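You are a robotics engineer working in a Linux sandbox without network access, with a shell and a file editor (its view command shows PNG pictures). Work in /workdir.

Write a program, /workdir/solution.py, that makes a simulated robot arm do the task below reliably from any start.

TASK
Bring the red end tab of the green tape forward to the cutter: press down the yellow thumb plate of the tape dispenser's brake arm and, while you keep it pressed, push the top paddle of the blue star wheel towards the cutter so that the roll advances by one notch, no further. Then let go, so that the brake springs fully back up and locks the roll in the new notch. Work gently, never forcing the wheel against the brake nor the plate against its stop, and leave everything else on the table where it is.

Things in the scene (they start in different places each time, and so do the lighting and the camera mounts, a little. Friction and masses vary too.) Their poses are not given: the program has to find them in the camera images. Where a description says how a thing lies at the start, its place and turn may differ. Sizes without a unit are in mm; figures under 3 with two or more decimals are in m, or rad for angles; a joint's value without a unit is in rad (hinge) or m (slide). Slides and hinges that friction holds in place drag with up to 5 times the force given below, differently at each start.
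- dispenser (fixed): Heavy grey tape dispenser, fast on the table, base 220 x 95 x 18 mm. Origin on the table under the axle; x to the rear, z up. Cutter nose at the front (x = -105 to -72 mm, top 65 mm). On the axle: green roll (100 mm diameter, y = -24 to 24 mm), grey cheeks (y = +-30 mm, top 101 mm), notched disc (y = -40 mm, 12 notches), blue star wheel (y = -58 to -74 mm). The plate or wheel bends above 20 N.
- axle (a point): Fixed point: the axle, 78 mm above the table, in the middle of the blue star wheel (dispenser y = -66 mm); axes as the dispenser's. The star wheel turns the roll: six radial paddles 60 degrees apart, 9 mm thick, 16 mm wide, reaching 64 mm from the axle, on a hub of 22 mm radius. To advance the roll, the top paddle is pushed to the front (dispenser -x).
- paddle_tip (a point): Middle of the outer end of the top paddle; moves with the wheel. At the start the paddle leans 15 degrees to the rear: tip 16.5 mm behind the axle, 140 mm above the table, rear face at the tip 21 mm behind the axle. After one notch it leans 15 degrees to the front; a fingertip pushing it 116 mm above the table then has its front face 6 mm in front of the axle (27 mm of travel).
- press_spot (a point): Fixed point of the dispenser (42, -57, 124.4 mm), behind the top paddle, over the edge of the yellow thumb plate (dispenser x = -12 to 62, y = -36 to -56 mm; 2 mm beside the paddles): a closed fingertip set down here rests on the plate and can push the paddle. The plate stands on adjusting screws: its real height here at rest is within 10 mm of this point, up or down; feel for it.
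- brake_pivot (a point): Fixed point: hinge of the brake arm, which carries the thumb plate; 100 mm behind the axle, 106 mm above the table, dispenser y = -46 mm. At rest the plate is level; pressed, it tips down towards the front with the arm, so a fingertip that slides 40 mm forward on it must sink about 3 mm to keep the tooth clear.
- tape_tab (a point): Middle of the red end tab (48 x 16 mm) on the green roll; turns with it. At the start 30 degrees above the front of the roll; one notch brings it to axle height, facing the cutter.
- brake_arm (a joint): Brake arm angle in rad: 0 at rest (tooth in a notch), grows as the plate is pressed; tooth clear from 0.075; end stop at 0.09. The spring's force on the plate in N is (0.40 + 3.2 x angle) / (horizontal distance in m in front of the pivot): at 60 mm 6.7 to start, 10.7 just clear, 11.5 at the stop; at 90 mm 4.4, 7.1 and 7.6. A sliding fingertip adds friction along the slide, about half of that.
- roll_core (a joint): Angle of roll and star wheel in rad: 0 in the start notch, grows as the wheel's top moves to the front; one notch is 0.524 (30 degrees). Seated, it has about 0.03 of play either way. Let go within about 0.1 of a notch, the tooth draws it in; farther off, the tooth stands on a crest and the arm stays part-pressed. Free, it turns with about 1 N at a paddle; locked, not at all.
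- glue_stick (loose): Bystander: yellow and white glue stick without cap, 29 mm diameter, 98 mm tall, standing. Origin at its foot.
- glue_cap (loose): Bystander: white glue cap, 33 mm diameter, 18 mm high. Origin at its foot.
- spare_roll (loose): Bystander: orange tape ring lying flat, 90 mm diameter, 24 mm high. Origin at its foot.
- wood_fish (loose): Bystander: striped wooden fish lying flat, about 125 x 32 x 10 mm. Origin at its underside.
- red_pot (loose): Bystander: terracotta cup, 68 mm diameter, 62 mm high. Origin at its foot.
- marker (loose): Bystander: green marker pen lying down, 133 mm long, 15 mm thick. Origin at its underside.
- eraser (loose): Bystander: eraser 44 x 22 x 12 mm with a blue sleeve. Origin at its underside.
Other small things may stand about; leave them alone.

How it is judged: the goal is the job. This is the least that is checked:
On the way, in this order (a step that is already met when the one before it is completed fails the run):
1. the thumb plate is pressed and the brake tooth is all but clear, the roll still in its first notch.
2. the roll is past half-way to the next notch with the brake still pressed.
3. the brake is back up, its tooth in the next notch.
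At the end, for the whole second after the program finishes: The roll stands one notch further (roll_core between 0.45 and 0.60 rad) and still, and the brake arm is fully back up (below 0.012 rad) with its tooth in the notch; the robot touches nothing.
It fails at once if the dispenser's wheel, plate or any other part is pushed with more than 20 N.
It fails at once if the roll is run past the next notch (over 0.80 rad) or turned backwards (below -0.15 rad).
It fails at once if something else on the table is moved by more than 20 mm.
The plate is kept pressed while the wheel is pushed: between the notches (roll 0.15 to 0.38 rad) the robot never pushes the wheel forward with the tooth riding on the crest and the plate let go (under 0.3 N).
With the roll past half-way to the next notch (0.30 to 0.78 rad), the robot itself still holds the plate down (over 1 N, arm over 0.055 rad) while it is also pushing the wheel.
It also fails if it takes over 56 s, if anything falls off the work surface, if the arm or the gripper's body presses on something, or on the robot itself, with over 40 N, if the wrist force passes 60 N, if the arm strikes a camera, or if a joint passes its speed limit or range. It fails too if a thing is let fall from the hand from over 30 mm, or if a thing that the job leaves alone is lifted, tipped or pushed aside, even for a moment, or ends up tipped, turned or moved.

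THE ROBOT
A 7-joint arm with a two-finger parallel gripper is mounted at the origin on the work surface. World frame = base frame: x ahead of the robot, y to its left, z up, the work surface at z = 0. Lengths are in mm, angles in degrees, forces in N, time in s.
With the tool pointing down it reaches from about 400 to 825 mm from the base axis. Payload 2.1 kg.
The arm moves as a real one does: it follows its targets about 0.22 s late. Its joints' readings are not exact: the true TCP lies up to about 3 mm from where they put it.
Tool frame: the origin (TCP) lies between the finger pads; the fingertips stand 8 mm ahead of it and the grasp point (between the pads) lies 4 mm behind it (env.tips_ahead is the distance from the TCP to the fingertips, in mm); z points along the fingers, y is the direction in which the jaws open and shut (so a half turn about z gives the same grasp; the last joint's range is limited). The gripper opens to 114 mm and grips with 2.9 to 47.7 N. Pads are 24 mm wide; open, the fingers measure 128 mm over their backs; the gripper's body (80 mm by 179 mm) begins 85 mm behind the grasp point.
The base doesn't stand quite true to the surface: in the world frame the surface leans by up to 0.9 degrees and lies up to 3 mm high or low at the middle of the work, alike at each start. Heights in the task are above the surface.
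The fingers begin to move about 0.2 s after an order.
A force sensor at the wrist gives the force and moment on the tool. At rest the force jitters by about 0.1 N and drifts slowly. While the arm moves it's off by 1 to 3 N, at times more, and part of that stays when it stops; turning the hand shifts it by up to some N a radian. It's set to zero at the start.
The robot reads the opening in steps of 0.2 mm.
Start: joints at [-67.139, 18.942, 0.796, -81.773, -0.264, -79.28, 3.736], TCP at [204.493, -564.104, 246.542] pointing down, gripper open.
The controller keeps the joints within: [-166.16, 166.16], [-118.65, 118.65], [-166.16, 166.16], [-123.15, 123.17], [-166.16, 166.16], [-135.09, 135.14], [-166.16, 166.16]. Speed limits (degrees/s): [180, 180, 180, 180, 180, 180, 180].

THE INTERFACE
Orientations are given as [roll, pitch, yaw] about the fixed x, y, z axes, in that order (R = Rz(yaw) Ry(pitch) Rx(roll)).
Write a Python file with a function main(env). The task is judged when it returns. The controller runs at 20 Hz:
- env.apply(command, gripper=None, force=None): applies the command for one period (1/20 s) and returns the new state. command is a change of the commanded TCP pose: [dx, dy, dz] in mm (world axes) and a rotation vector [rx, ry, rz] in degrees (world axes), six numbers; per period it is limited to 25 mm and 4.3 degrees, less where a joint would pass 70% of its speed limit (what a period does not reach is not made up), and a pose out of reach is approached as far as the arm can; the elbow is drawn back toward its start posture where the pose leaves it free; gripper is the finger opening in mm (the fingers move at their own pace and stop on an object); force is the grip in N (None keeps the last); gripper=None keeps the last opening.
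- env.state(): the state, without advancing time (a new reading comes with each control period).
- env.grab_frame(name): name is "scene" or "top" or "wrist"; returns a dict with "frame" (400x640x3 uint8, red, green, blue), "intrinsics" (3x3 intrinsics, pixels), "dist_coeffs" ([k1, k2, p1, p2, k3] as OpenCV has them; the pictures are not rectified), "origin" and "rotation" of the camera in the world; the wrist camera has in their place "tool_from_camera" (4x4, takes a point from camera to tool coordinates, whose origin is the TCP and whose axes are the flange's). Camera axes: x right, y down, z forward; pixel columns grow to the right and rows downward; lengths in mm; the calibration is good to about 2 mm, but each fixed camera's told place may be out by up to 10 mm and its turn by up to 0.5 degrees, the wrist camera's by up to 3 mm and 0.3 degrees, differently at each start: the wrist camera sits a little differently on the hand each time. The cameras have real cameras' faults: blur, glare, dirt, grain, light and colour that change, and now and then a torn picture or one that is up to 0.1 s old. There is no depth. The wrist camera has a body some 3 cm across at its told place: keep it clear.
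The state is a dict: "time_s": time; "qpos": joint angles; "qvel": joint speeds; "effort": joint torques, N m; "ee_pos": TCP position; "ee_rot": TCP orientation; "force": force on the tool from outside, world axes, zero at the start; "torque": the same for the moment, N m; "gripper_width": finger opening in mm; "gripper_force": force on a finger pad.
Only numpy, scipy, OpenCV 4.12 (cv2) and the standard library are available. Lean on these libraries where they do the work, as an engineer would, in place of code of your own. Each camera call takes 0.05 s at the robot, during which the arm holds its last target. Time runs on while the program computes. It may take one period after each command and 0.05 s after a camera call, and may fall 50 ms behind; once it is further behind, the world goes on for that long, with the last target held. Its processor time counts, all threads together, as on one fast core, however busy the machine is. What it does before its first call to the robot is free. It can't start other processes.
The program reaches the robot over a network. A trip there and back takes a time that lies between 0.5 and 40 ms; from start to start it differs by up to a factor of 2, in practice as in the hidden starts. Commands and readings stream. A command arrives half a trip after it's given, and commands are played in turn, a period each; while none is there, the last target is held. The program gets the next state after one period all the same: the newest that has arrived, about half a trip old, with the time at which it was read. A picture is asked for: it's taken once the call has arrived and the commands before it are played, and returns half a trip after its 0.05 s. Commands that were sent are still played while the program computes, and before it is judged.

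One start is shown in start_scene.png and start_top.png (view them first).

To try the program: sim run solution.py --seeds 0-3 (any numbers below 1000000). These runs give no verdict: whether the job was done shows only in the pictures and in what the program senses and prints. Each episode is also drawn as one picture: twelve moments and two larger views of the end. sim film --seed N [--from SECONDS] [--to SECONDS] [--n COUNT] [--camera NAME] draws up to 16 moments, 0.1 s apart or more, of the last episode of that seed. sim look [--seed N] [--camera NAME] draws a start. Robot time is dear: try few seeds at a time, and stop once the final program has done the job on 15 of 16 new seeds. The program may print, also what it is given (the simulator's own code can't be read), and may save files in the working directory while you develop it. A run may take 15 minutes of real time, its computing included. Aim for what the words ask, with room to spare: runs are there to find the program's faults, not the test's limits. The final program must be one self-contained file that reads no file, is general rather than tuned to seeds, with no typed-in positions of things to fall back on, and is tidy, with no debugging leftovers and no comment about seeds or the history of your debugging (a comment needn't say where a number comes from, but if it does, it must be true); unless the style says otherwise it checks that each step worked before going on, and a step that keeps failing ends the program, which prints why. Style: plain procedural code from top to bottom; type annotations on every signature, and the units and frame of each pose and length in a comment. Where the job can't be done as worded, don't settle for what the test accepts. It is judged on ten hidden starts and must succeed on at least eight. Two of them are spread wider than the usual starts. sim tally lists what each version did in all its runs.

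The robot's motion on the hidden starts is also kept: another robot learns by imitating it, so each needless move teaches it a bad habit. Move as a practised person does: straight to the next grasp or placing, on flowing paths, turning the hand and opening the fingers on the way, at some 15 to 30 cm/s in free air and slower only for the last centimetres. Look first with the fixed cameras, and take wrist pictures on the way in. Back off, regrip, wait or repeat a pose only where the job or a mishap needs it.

View /workdir/start_scene.png

View /workdir/start_top.png

```bash
cd /workdir; ls -la; sim --help; sim run --help; sim look --help; sim film --help; nproc; python3 -V
```

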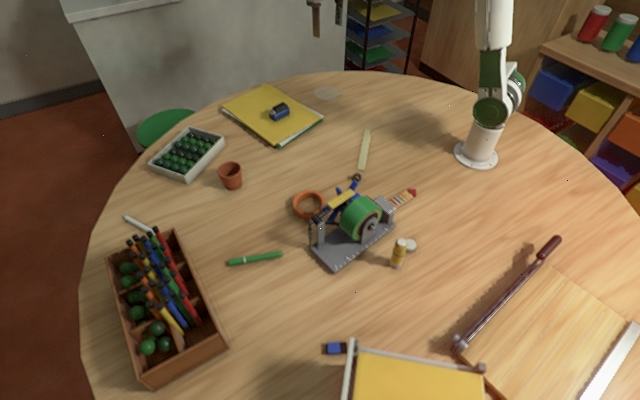

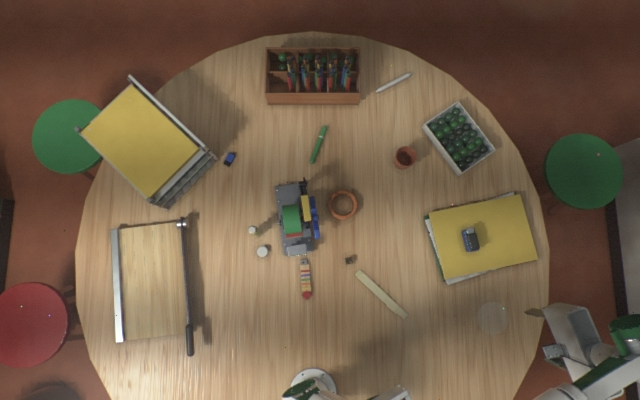

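```text
total 660
drwxr-xr-x  3 agent agent   4096 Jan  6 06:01 .
drwxr-xr-x 23 root  root    4096 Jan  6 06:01 ..
drwxr-xr-x  2 agent agent   4096 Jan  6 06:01 pics
-rw-r--r--  1 agent agent 342462 Jan  1  1970 start_scene.png
-rw-r--r--  1 agent agent 316193 Jan  1  1970 start_top.png
usage: sim [-h] {run,look,film,tally} ...

positional arguments:
  {run,look,film,tally}

options:
  -h, --help            show this help message and exit
usage: sim run [-h] [--seeds SEEDS] [--film] program

positional arguments:
  program

options:
  -h, --help     show this help message and exit
  --seeds SEEDS
  --film
usage: sim look [-h] [--seed SEED] [--camera CAMERA]

options:
  -h, --help       show this help message and exit
  --seed SEED
  --camera CAMERA
usage: sim film [-h] [--seed SEED] [--from START] [--to STOP] [--n N]
                [--camera CAMERA]

options:
  -h, --help       show this help message and exit
  --seed SEED
  --from START
  --to STOP
  --n N
  --camera CAMERA
4
Python 3.13.15
```

```bash
cd /workdir; mkdir -p d; cat > probe.py <<'E'
import pickle, time, numpy as np
def main(env):
    s=env.state(); print(s, env.tips_ahead, [a for a in dir(env) if not a.startswith('_')])
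    o={n:env.grab_frame(n) for n in ('top','scene','wrist')}
    o['state']=s
    np.set_printoptions(precision=3,suppress=True)
    for n in ('top','scene','wrist'): print(n,{k:v for k,v in o[n].items() if k!='frame'})
    pickle.dump(o,open('d/s_%d.pkl'%time.time_ns(),'wb'))
E
time sim run probe.py --seeds 0-1; ls d pics; sim tally
```

```text
seed 0: ran (1.52 s)
  peaks (forces smoothed over 0.04 s; joint_speed as a share of its limit): {'wrist_N': 0.67, 'joint_speed': 0.01}
  printed:
    {'time_s': 0.0, 'qpos': array([-67.24967435,  19.17730176,   0.9776755 , -82.0168039 ,
            -0.28942419, -79.26955918,   3.74990119]), 'qvel': array([-0.0657995 ,  0.08739259, -0.06189186, -0.11024845, -0.14688893,
           -0.28076144, -0.21305398]), 'effort': array([  0.27571425, -18.83776011,  -0.63786729,  10.08351071,
            -0.44176577,  -0.29825514,   0.02054003]), 'ee_pos': array([ 204.37312309, -562.68118692,  242.11527609]), 'ee_rot': array([-179.99299814,    0.46234889,  -70.01979308]), 'force': array([0., 0., 0.]), 'torque': array([-0.00172107, -0.00111325, -0.00258876]), 'gripper_force': 0.0, 'gripper_width': 113.55999999999999} 8.0 ['Unreachable', 'apply', 'grab_frame', 'state', 'tips_ahead']
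    top {'intrinsics': array([[392.82,   0.  , 321.86],
           [  0.  , 392.22, 203.25],
           [  0.  ,   0.  ,   1.  ]]), 'dist_coeffs': array([-0.054,  0.06 ,  0.   ,  0.001, -0.021]), 'origin': array([ 389.668,  -29.946, 1235.791]), 'rotation': array([-171.045,    0.304,  -90.583])}
    scene {'intrinsics': array([[360.094,   0.   , 323.378],
           [  0.   , 359.639, 199.739],
           [  0.   ,   0.   ,   1.   ]]), 'dist_coeffs': array([-0.056,  0.064,  0.001,  0.001, -0.021]), 'origin': array([874.463, 444.472, 776.264]), 'rotation': array([-140.418,   -1.48 ,  146.173])}
    wrist {'intrinsics': array([[406.778,   0.   , 319.8  ],
           [  0.   , 406.778, 202.994],
           [  0.   ,   0.   ,   1.   ]]), 'dist_coeffs': array([0., 0., 0., 0., 0.]), 'tool_from_camera': array([[  -0.   ,   -0.97 ,   -0.244,   71.637],
           [   1.   ,   -0.   ,   -0.   ,   25.416],
           [  -0.   ,   -0.244,    0.97 , -171.63 ],
           [   0.   ,    0.   ,    0.   ,    1.   ]])}
seed 1: ran (1.53 s)
  peaks (forces smoothed over 0.04 s; joint_speed as a share of its limit): {'wrist_N': 0.67, 'joint_speed': 0.01}
  printed:
    {'time_s': 0.0, 'qpos': array([-67.24927082,  19.17767157,   0.97711274, -82.01720557,
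            -0.2893102 , -79.26849182,   3.74910358]), 'qvel': array([-0.06053376,  0.10076568,  0.00680995, -0.07909659, -0.14236878,
           -0.30809475, -0.20273743]), 'effort': array([  0.27623081, -18.83391641,  -0.63601948,  10.0880862 ,
            -0.43834185,  -0.29677889,   0.02047985]), 'ee_pos': array([ 204.37369715, -562.68389849,  242.10851867]), 'ee_rot': array([-179.99303872,    0.46205233,  -70.01914439]), 'force': array([0., 0., 0.]), 'torque': array([ 0.00255461, -0.00584484,  0.00172925]), 'gripper_force': 0.0, 'gripper_width': 113.55999999999999} 8.0 ['Unreachable', 'apply', 'grab_frame', 'state', 'tips_ahead']
    top {'intrinsics': array([[392.82,   0.  , 321.86],
           [  0.  , 392.22, 203.25],
           [  0.  ,   0.  ,   1.  ]]), 'dist_coeffs': array([-0.054,  0.06 ,  0.   ,  0.001, -0.021]), 'origin': array([ 367.463,  -17.988, 1254.064]), 'rotation': array([-170.547,    0.779,  -91.139])}
    scene {'intrinsics': array([[360.094,   0.   , 323.378],
           [  0.   , 359.639, 199.739],
           [  0.   ,   0.   ,   1.   ]]), 'dist_coeffs': array([-0.056,  0.064,  0.001,  0.001, -0.021]), 'origin': array([878.407, 424.518, 733.862]), 'rotation': array([-140.312,   -1.183,  144.169])}
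    wrist {'intrinsics': array([[406.778,   0.   , 319.8  ],
           [  0.   , 406.778, 202.994],
           [  0.   ,   0.   ,   1.   ]]), 'dist_coeffs': array([0., 0., 0., 0., 0.]), 'tool_from_camera': array([[  -0.   ,   -0.97 ,   -0.244,   71.636],
           [   1.   ,   -0.   ,   -0.   ,   25.418],
           [  -0.   ,   -0.244,    0.97 , -171.628],
           [   0.   ,    0.   ,    0.   ,    1.   ]])}
2 run
d:
s_1799215303945649042.pkl
s_1799215304182642963.pkl

pics:
version 1, probe.py: 2 runs, on seeds 0-1; peak wrist force 1 N, highest fall 0 mm, largest shift of a thing to be left alone 0 mm
The program as it stands hasn't run.

real	0m12.250s
user	0m0.037s
sys	0m0.007s
```

```bash
cd /workdir; for s in 2 3 4 5 6 7; do sim look --seed $s --camera top; done; sim look --seed 2 --camera wrist; sim look --seed 2; ls pics .
```

```text
picture: /workdir/pics/look_1.png
picture: /workdir/pics/look_2.png
picture: /workdir/pics/look_3.png
picture: /workdir/pics/look_4.png
picture: /workdir/pics/look_5.png
picture: /workdir/pics/look_6.png
picture: /workdir/pics/look_7.png
picture: /workdir/pics/look_8.png
.:
d
pics
probe.py
start_scene.png
start_top.png

pics:
look_1.png
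look_2.png
look_3.png
look_4.png
look_5.png
look_6.png
look_7.png
look_8.png
```

```bash
cd /workdir; python3 -c "
import cv2,numpy as np
im=[cv2.imread(f'pics/look_{i}.png') for i in range(1,9)]
print([i.shape for i in im])
cv2.imwrite('d/m.png',np.vstack([np.hstack(im[i:i+2]) for i in (0,2,4,6)]))
"
```

View /workdir/d/m.png

```text
[(400, 640, 3), (400, 640, 3), (400, 640, 3), (400, 640, 3), (400, 640, 3), (400, 640, 3), (400, 640, 3), (400, 640, 3)]
```

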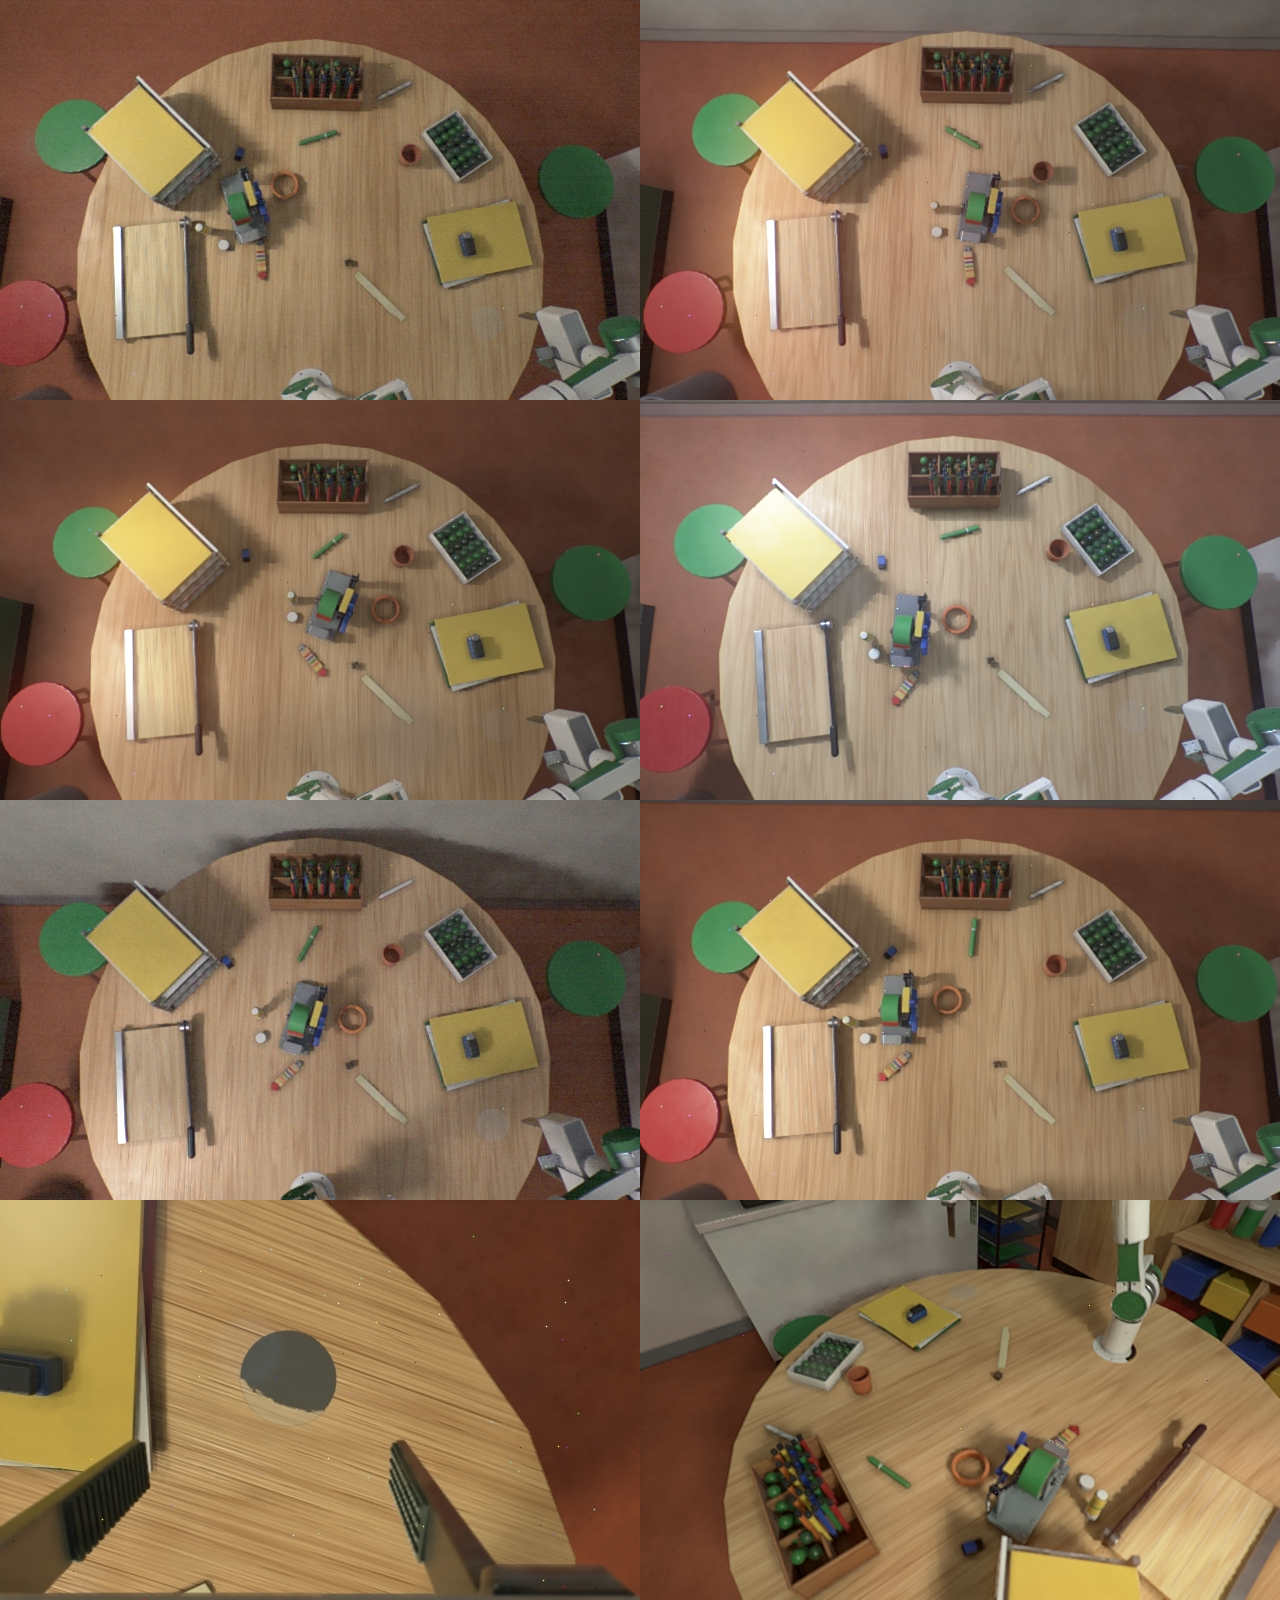

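```bash
cd /workdir; python3 -c "
import cv2,numpy as np
c=[(247,203),(342,207),(335,205),(270,230),(303,217),(260,207)]
o=[]
for i,(x,y) in enumerate(c):
    im=cv2.imread(f'pics/look_{i+1}.png')[y-50:y+50,x-50:x+50]
    o.append(cv2.resize(im,None,fx=5,fy=5,interpolation=cv2.INTER_CUBIC))
cv2.imwrite('d/m.png',np.vstack([np.hstack(o[:3]),np.hstack(o[3:])]))
"
```

View /workdir/d/m.png

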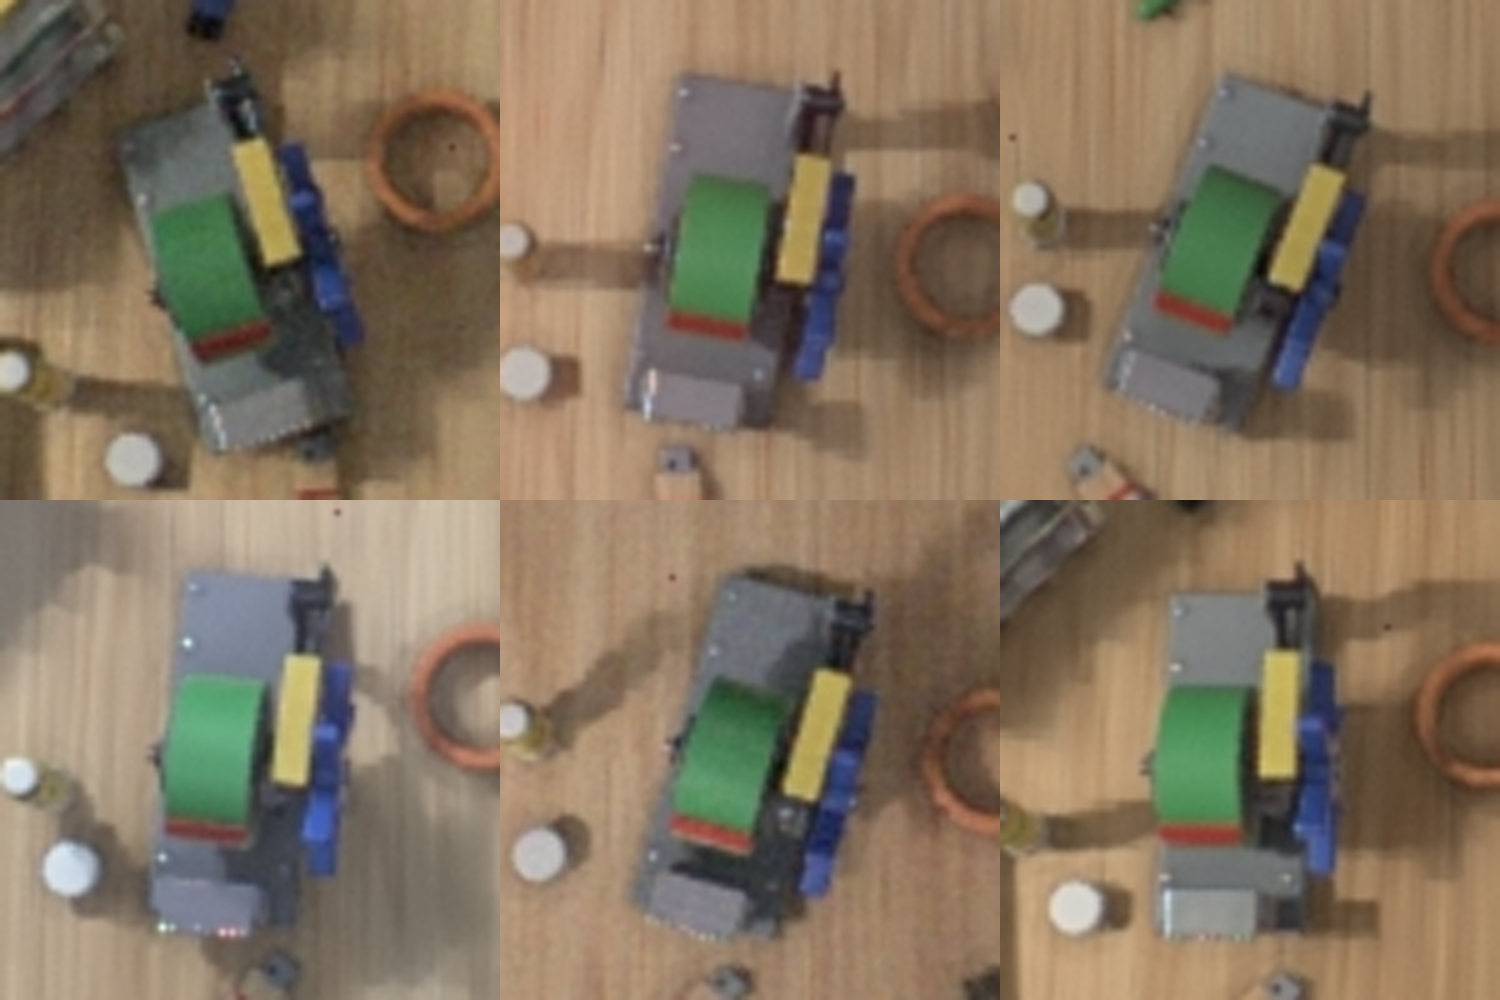

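```bash
cd /workdir; cat > probe.py <<'E'
import pickle, time, numpy as np, cv2
from scipy.spatial.transform import Rotation as Rot
def R(e): return Rot.from_euler('xyz',e,degrees=True)
def masks(img):
    h,s,v=cv2.split(cv2.cvtColor(cv2.GaussianBlur(img,(3,3),0),cv2.COLOR_RGB2HSV))
    return dict(g=(h>45)&(h<85)&(s>70)&(v>35), y=(h>20)&(h<35)&(s>115)&(v>90), b=(h>100)&(h<130)&(s>90)&(v>35))
def onplane(f,px,z):
    n=cv2.undistortPoints(px.astype(np.float64).reshape(-1,1,2),f['intrinsics'],f['dist_coeffs']).reshape(-1,2)
    d=R(f['rotation']).apply(np.c_[n,np.ones(len(n))])
    return (f['origin']+d*((z-f['origin'][2])/d[:,2])[:,None])[:,:2]
def blobs(f,m,z,lo,hi):
    n,l,st,c=cv2.connectedComponentsWithStats(m.astype(np.uint8))
    return [onplane(f,np.argwhere(l==i)[:,::-1],z) for i in range(1,n) if lo<st[i,4]<hi]
def coarse(f):
    m=masks(f['frame']); best=None
    for y in blobs(f,m['y'],124,70,400):
        c=y.mean(0); ax=np.linalg.svd(y-c,full_matrices=False)[2][0]
        for g in blobs(f,m['g'],115,200,900):
            d=g.mean(0)-c; a=ax*np.sign(ax[0]*d[1]-ax[1]*d[0])
            e=np.hypot(d@a+18,a[0]*d[1]-a[1]*d[0]-46)
            if best is None or e<best[0]: best=(e,c,a)
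    e,c,a=best; n=np.array([-a[1],a[0]])
    return c-25*a+46*n, np.degrees(np.arctan2(a[1],a[0])),e
def main(env):
    top=env.grab_frame('top'); sc=env.grab_frame('scene')
    o,yaw,e=coarse(top); print(o,yaw,e)
    s=env.state(); log=[]; pics=[]
    p=s['ee_pos'].copy(); r=R(s['ee_rot'])
    D=Rot.from_euler('z',yaw,degrees=True)
    rt=R([180,0,yaw-90])
    def go(q,rq,T):
        nonlocal p,r
        n=int(T*20); rv=(rq*r.inv()).as_rotvec(degrees=True); u0=0
        for i in range(1,n+1):
            t=i/n;u=t**3*(10-15*t+6*t*t)
            s=env.apply(np.r_[(q-p)*(u-u0),rv*(u-u0)],gripper=0,force=45); log.append((p+(q-p)*u,s)); u0=u
        p,r=q,rq
    def pic():
        f=env.grab_frame('wrist'); pics.append((f,env.state()))
    for z,T in((270,3.5),(215,.8),(175,.8)):
        go(np.r_[o,0]+D.apply([38,-57,z]),rt,T); go(p,r,.6); pic()
        print(p,log[-1][1])
    pickle.dump(dict(top=top,scene=sc,pics=pics,log=log,o=o,yaw=yaw),open('d/h_%d.pkl'%time.time_ns(),'wb'))
E
sim run probe.py --seeds 2-4; python3 -c "
import cv2,numpy as np,glob,pickle
rows=[np.hstack([f['frame'][...,::-1] for f,s in pickle.load(open(p,'rb'))['pics']]) for p in sorted(glob.glob('d/h_*'))]
cv2.imwrite('d/m.png',np.vstack(rows))"
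```

View /workdir/d/m.png

```text
seed 2: ran (8.68 s, 0.08 s of it while the program computed)
  peaks (forces smoothed over 0.04 s; joint_speed as a share of its limit): {'wrist_N': 0.91, 'joint_speed': 0.34}
  printed:
    [556.57658851 225.7530239 ] 17.359569621694025 5.063942828581505
    [609.85267036 182.68727066 270.        ] {'time_s': 4.325, 'qpos': array([  6.27832373,  20.70827754,  19.60835245, -75.98866204,
            -7.33375983, -84.57798587,  98.14684621]), 'qvel': array([ 4.84804528,  0.51634623, -6.57742744,  1.17202711,  2.10195708,
           -0.11606092, -1.79899929]), 'effort': array([  1.07536666, -15.7558713 ,  -0.60909975,  12.64753654,
            -0.14286499,   0.18408318,  -0.05435807]), 'ee_pos': array([609.7031771 , 180.84133084, 274.46665528]), 'ee_rot': array([179.94129715,  -0.49734952, -72.72660782]), 'force': array([ 0.69496483, -0.04838443, -0.01051524]), 'torque': array([ 0.03145451, -0.03986519,  0.00510109]), 'gripper_force': 0.0, 'gripper_width': 0.5009999999999999}
    [609.85267036 182.68727066 215.        ] {'time_s': 5.8083, 'qpos': array([ 11.73551682,  22.50243019,  11.88357497, -80.34433403,
            -5.08306429, -77.82037767,  96.42057489]), 'qvel': array([ 2.74960171e+00,  4.42463055e-01, -4.51116118e+00,  1.12489091e-03,
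            1.43730008e+00,  1.14135657e-01, -1.08173288e+00]), 'effort': array([  1.14212739, -16.39329045,  -1.03229429,  11.1847336 ,
            -0.11724858,   0.25726472,  -0.05599002]), 'ee_pos': array([608.7592703 , 181.83045338, 218.57704025]), 'ee_rot': array([179.85816217,  -0.46329906, -72.592334  ]), 'force': array([ 0.59968729,  0.0488787 , -0.02225555]), 'torque': array([ 0.02721641, -0.04815693, -0.00289263]), 'gripper_force': 0.0, 'gripper_width': 0.5009999999999999}
    [609.85267036 182.68727066 175.        ] {'time_s': 7.2917, 'qpos': array([ 14.95956671,  24.26787794,   7.24206992, -82.96565949,
            -3.60772553, -73.08413515,  95.32009033]), 'qvel': array([ 1.60069116,  0.28390366, -2.22788959, -0.03484137,  0.90067353,
            0.05769121, -0.68147323]), 'effort': array([  1.06058164, -16.89134611,  -1.46298837,   9.59712225,
            -0.12394021,   0.25912312,  -0.04717738]), 'ee_pos': array([609.36899656, 180.99746457, 179.0482753 ]), 'ee_rot': array([179.92179725,  -0.48868211, -72.69472935]), 'force': array([0.2474051 , 0.00253216, 0.17708276]), 'torque': array([ 2.65318036e-02, -4.81962589e-02,  3.83900810e-05]), 'gripper_force': 0.0, 'gripper_width': 0.5009999999999999}
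seed 3: ran (8.72 s, 0.12 s of it while the program computed)
  peaks (forces smoothed over 0.04 s; joint_speed as a share of its limit): {'wrist_N': 0.83, 'joint_speed': 0.29}
  printed:
    [536.80617876 -42.3661515 ] -8.076890542218724 6.090579456699029
    [ 566.42062548 -104.13980726  270.        ] {'time_s': 4.3583, 'qpos': array([-14.47583026,  14.25539495,   9.89727336, -84.21755649,
            -2.93771089, -81.8669681 ,  93.71632303]), 'qvel': array([ 2.9829393 ,  0.41731515, -3.62001287,  0.61436144,  0.84602707,
            0.26544559, -0.78438457]), 'effort': array([  1.19734285, -13.00643275,  -1.05644607,  12.65087928,
            -0.12822464,   0.2758081 ,  -0.05556512]), 'ee_pos': array([ 565.82664765, -105.85316757,  274.4571858 ]), 'ee_rot': array([179.90241691,  -0.48878826, -98.17165755]), 'force': array([ 0.49259479, -0.23829021, -0.29937983]), 'torque': array([ 0.03093443, -0.04040591, -0.0036706 ]), 'gripper_force': 0.0, 'gripper_width': 0.5009999999999999}
    [ 566.42062548 -104.13980726  215.        ] {'time_s': 5.8417, 'qpos': array([-10.90827704,  16.16381319,   5.41173642, -88.92539197,
            -2.0511746 , -75.07721992,  92.96365408]), 'qvel': array([ 1.73736658e+00,  3.57007735e-01, -2.21069979e+00,  1.70087399e-03,
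            6.00967198e-01,  6.59818343e-02, -5.08151835e-01]), 'effort': array([  1.19310014, -13.55294387,  -1.32537914,   9.04077986,
            -0.11483102,   0.27230552,  -0.05035454]), 'ee_pos': array([ 565.92186496, -105.6888187 ,  219.2856562 ]), 'ee_rot': array([179.93142106,  -0.48083629, -98.14150846]), 'force': array([ 0.75920796, -0.28924934, -0.36541604]), 'torque': array([ 0.02929534, -0.04519391, -0.00620284]), 'gripper_force': 0.0, 'gripper_width': 0.5009999999999999}
    [ 566.42062548 -104.13980726  175.        ] {'time_s': 7.3167, 'qpos': array([ -8.77925239,  17.98197586,   2.73293942, -91.87840894,
            -1.4040766 , -70.2350958 ,  92.43991255]), 'qvel': array([ 1.04387823,  0.24520113, -1.33397511, -0.01064511,  0.42645039,
            0.08599392, -0.36239031]), 'effort': array([  1.19549512, -14.0297732 ,  -1.53501604,   8.41505878,
            -0.10521532,   0.27598147,  -0.0499511 ]), 'ee_pos': array([ 566.02802257, -105.70974831,  179.38167139]), 'ee_rot': array([179.94556811,  -0.48007477, -98.14307612]), 'force': array([ 0.36760909, -0.11079725, -0.49093423]), 'torque': array([ 0.02995126, -0.04255919, -0.00200564]), 'gripper_force': 0.0, 'gripper_width': 0.5009999999999999}
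seed 4: ran (8.69 s, 0.07 s of it while the program computed)
  peaks (forces smoothed over 0.04 s; joint_speed as a share of its limit): {'wrist_N': 0.85, 'joint_speed': 0.34}
  printed:
    [566.0464976 -23.8081227] -23.671257323806227 10.04428510512077
    [577.96449638 -91.26893581 270.        ] {'time_s': 4.3167, 'qpos': array([-12.70910432,  15.51067107,   9.60519009, -82.60091992,
            -3.03604745, -82.35243921, 110.72883932]), 'qvel': array([ 2.76361046,  0.44216751, -3.34731835,  0.59248679,  0.88904435,
            0.26633386, -0.82436734]), 'effort': array([  1.18738767, -13.55006452,  -1.09617186,  12.67369782,
            -0.12699316,   0.2662118 ,  -0.05034584]), 'ee_pos': array([577.59256802, -92.93078053, 274.46079444]), 'ee_rot': array([ 179.92617196,   -0.50888265, -113.75970466]), 'force': array([ 0.57108511,  0.84584395, -0.30704969]), 'torque': array([ 0.04829327, -0.04086971, -0.00433856]), 'gripper_force': 0.0, 'gripper_width': 0.5009999999999999}
    [577.96449638 -91.26893581 215.        ] {'time_s': 5.8, 'qpos': array([ -9.42127021,  17.34795016,   5.37250672, -87.35133158,
            -2.1154152 , -75.58493611, 109.96798294]), 'qvel': array([ 1.57973248,  0.33725759, -2.07159043, -0.0243932 ,  0.58040119,
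            0.06339531, -0.51496267]), 'effort': array([  1.18031556, -14.06726146,  -1.36057436,   8.94638641,
            -0.12233012,   0.27158132,  -0.04852919]), 'ee_pos': array([577.7373271 , -92.75627837, 219.32534454]), 'ee_rot': array([ 179.95795639,   -0.49096018, -113.72630621]), 'force': array([ 0.61549957,  0.98159654, -0.09008983]), 'torque': array([ 0.06033332, -0.04170416, -0.00514166]), 'gripper_force': 0.0, 'gripper_width': 0.5009999999999999}
    [577.96449638 -91.26893581 175.        ] {'time_s': 7.2833, 'qpos': array([ -7.45741211,  19.11121113,   2.85226109, -90.32920799,
            -1.46594758, -70.77317962, 109.45054769]), 'qvel': array([ 0.98326031,  0.20955888, -1.24715112, -0.01010086,  0.46849036,
            0.07970065, -0.35529803]), 'effort': array([  1.18442289, -14.53175387,  -1.57072628,   8.37101568,
            -0.11112818,   0.27176825,  -0.05285259]), 'ee_pos': array([577.83645723, -92.77441412, 179.42188508]), 'ee_rot': array([ 179.97078624,   -0.48657924, -113.72593791]), 'force': array([ 0.93627315,  0.83950926, -0.12808116]), 'torque': array([ 0.04879199, -0.04840885, -0.00715936]), 'gripper_force': 0.0, 'gripper_width': 0.5009999999999999}
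seed 2 drawn, picture: /workdir/pics/film_5_2.png
seed 3 drawn, picture: /workdir/pics/film_5_3.png
seed 4 drawn, picture: /workdir/pics/film_5_4.png
3 run
```

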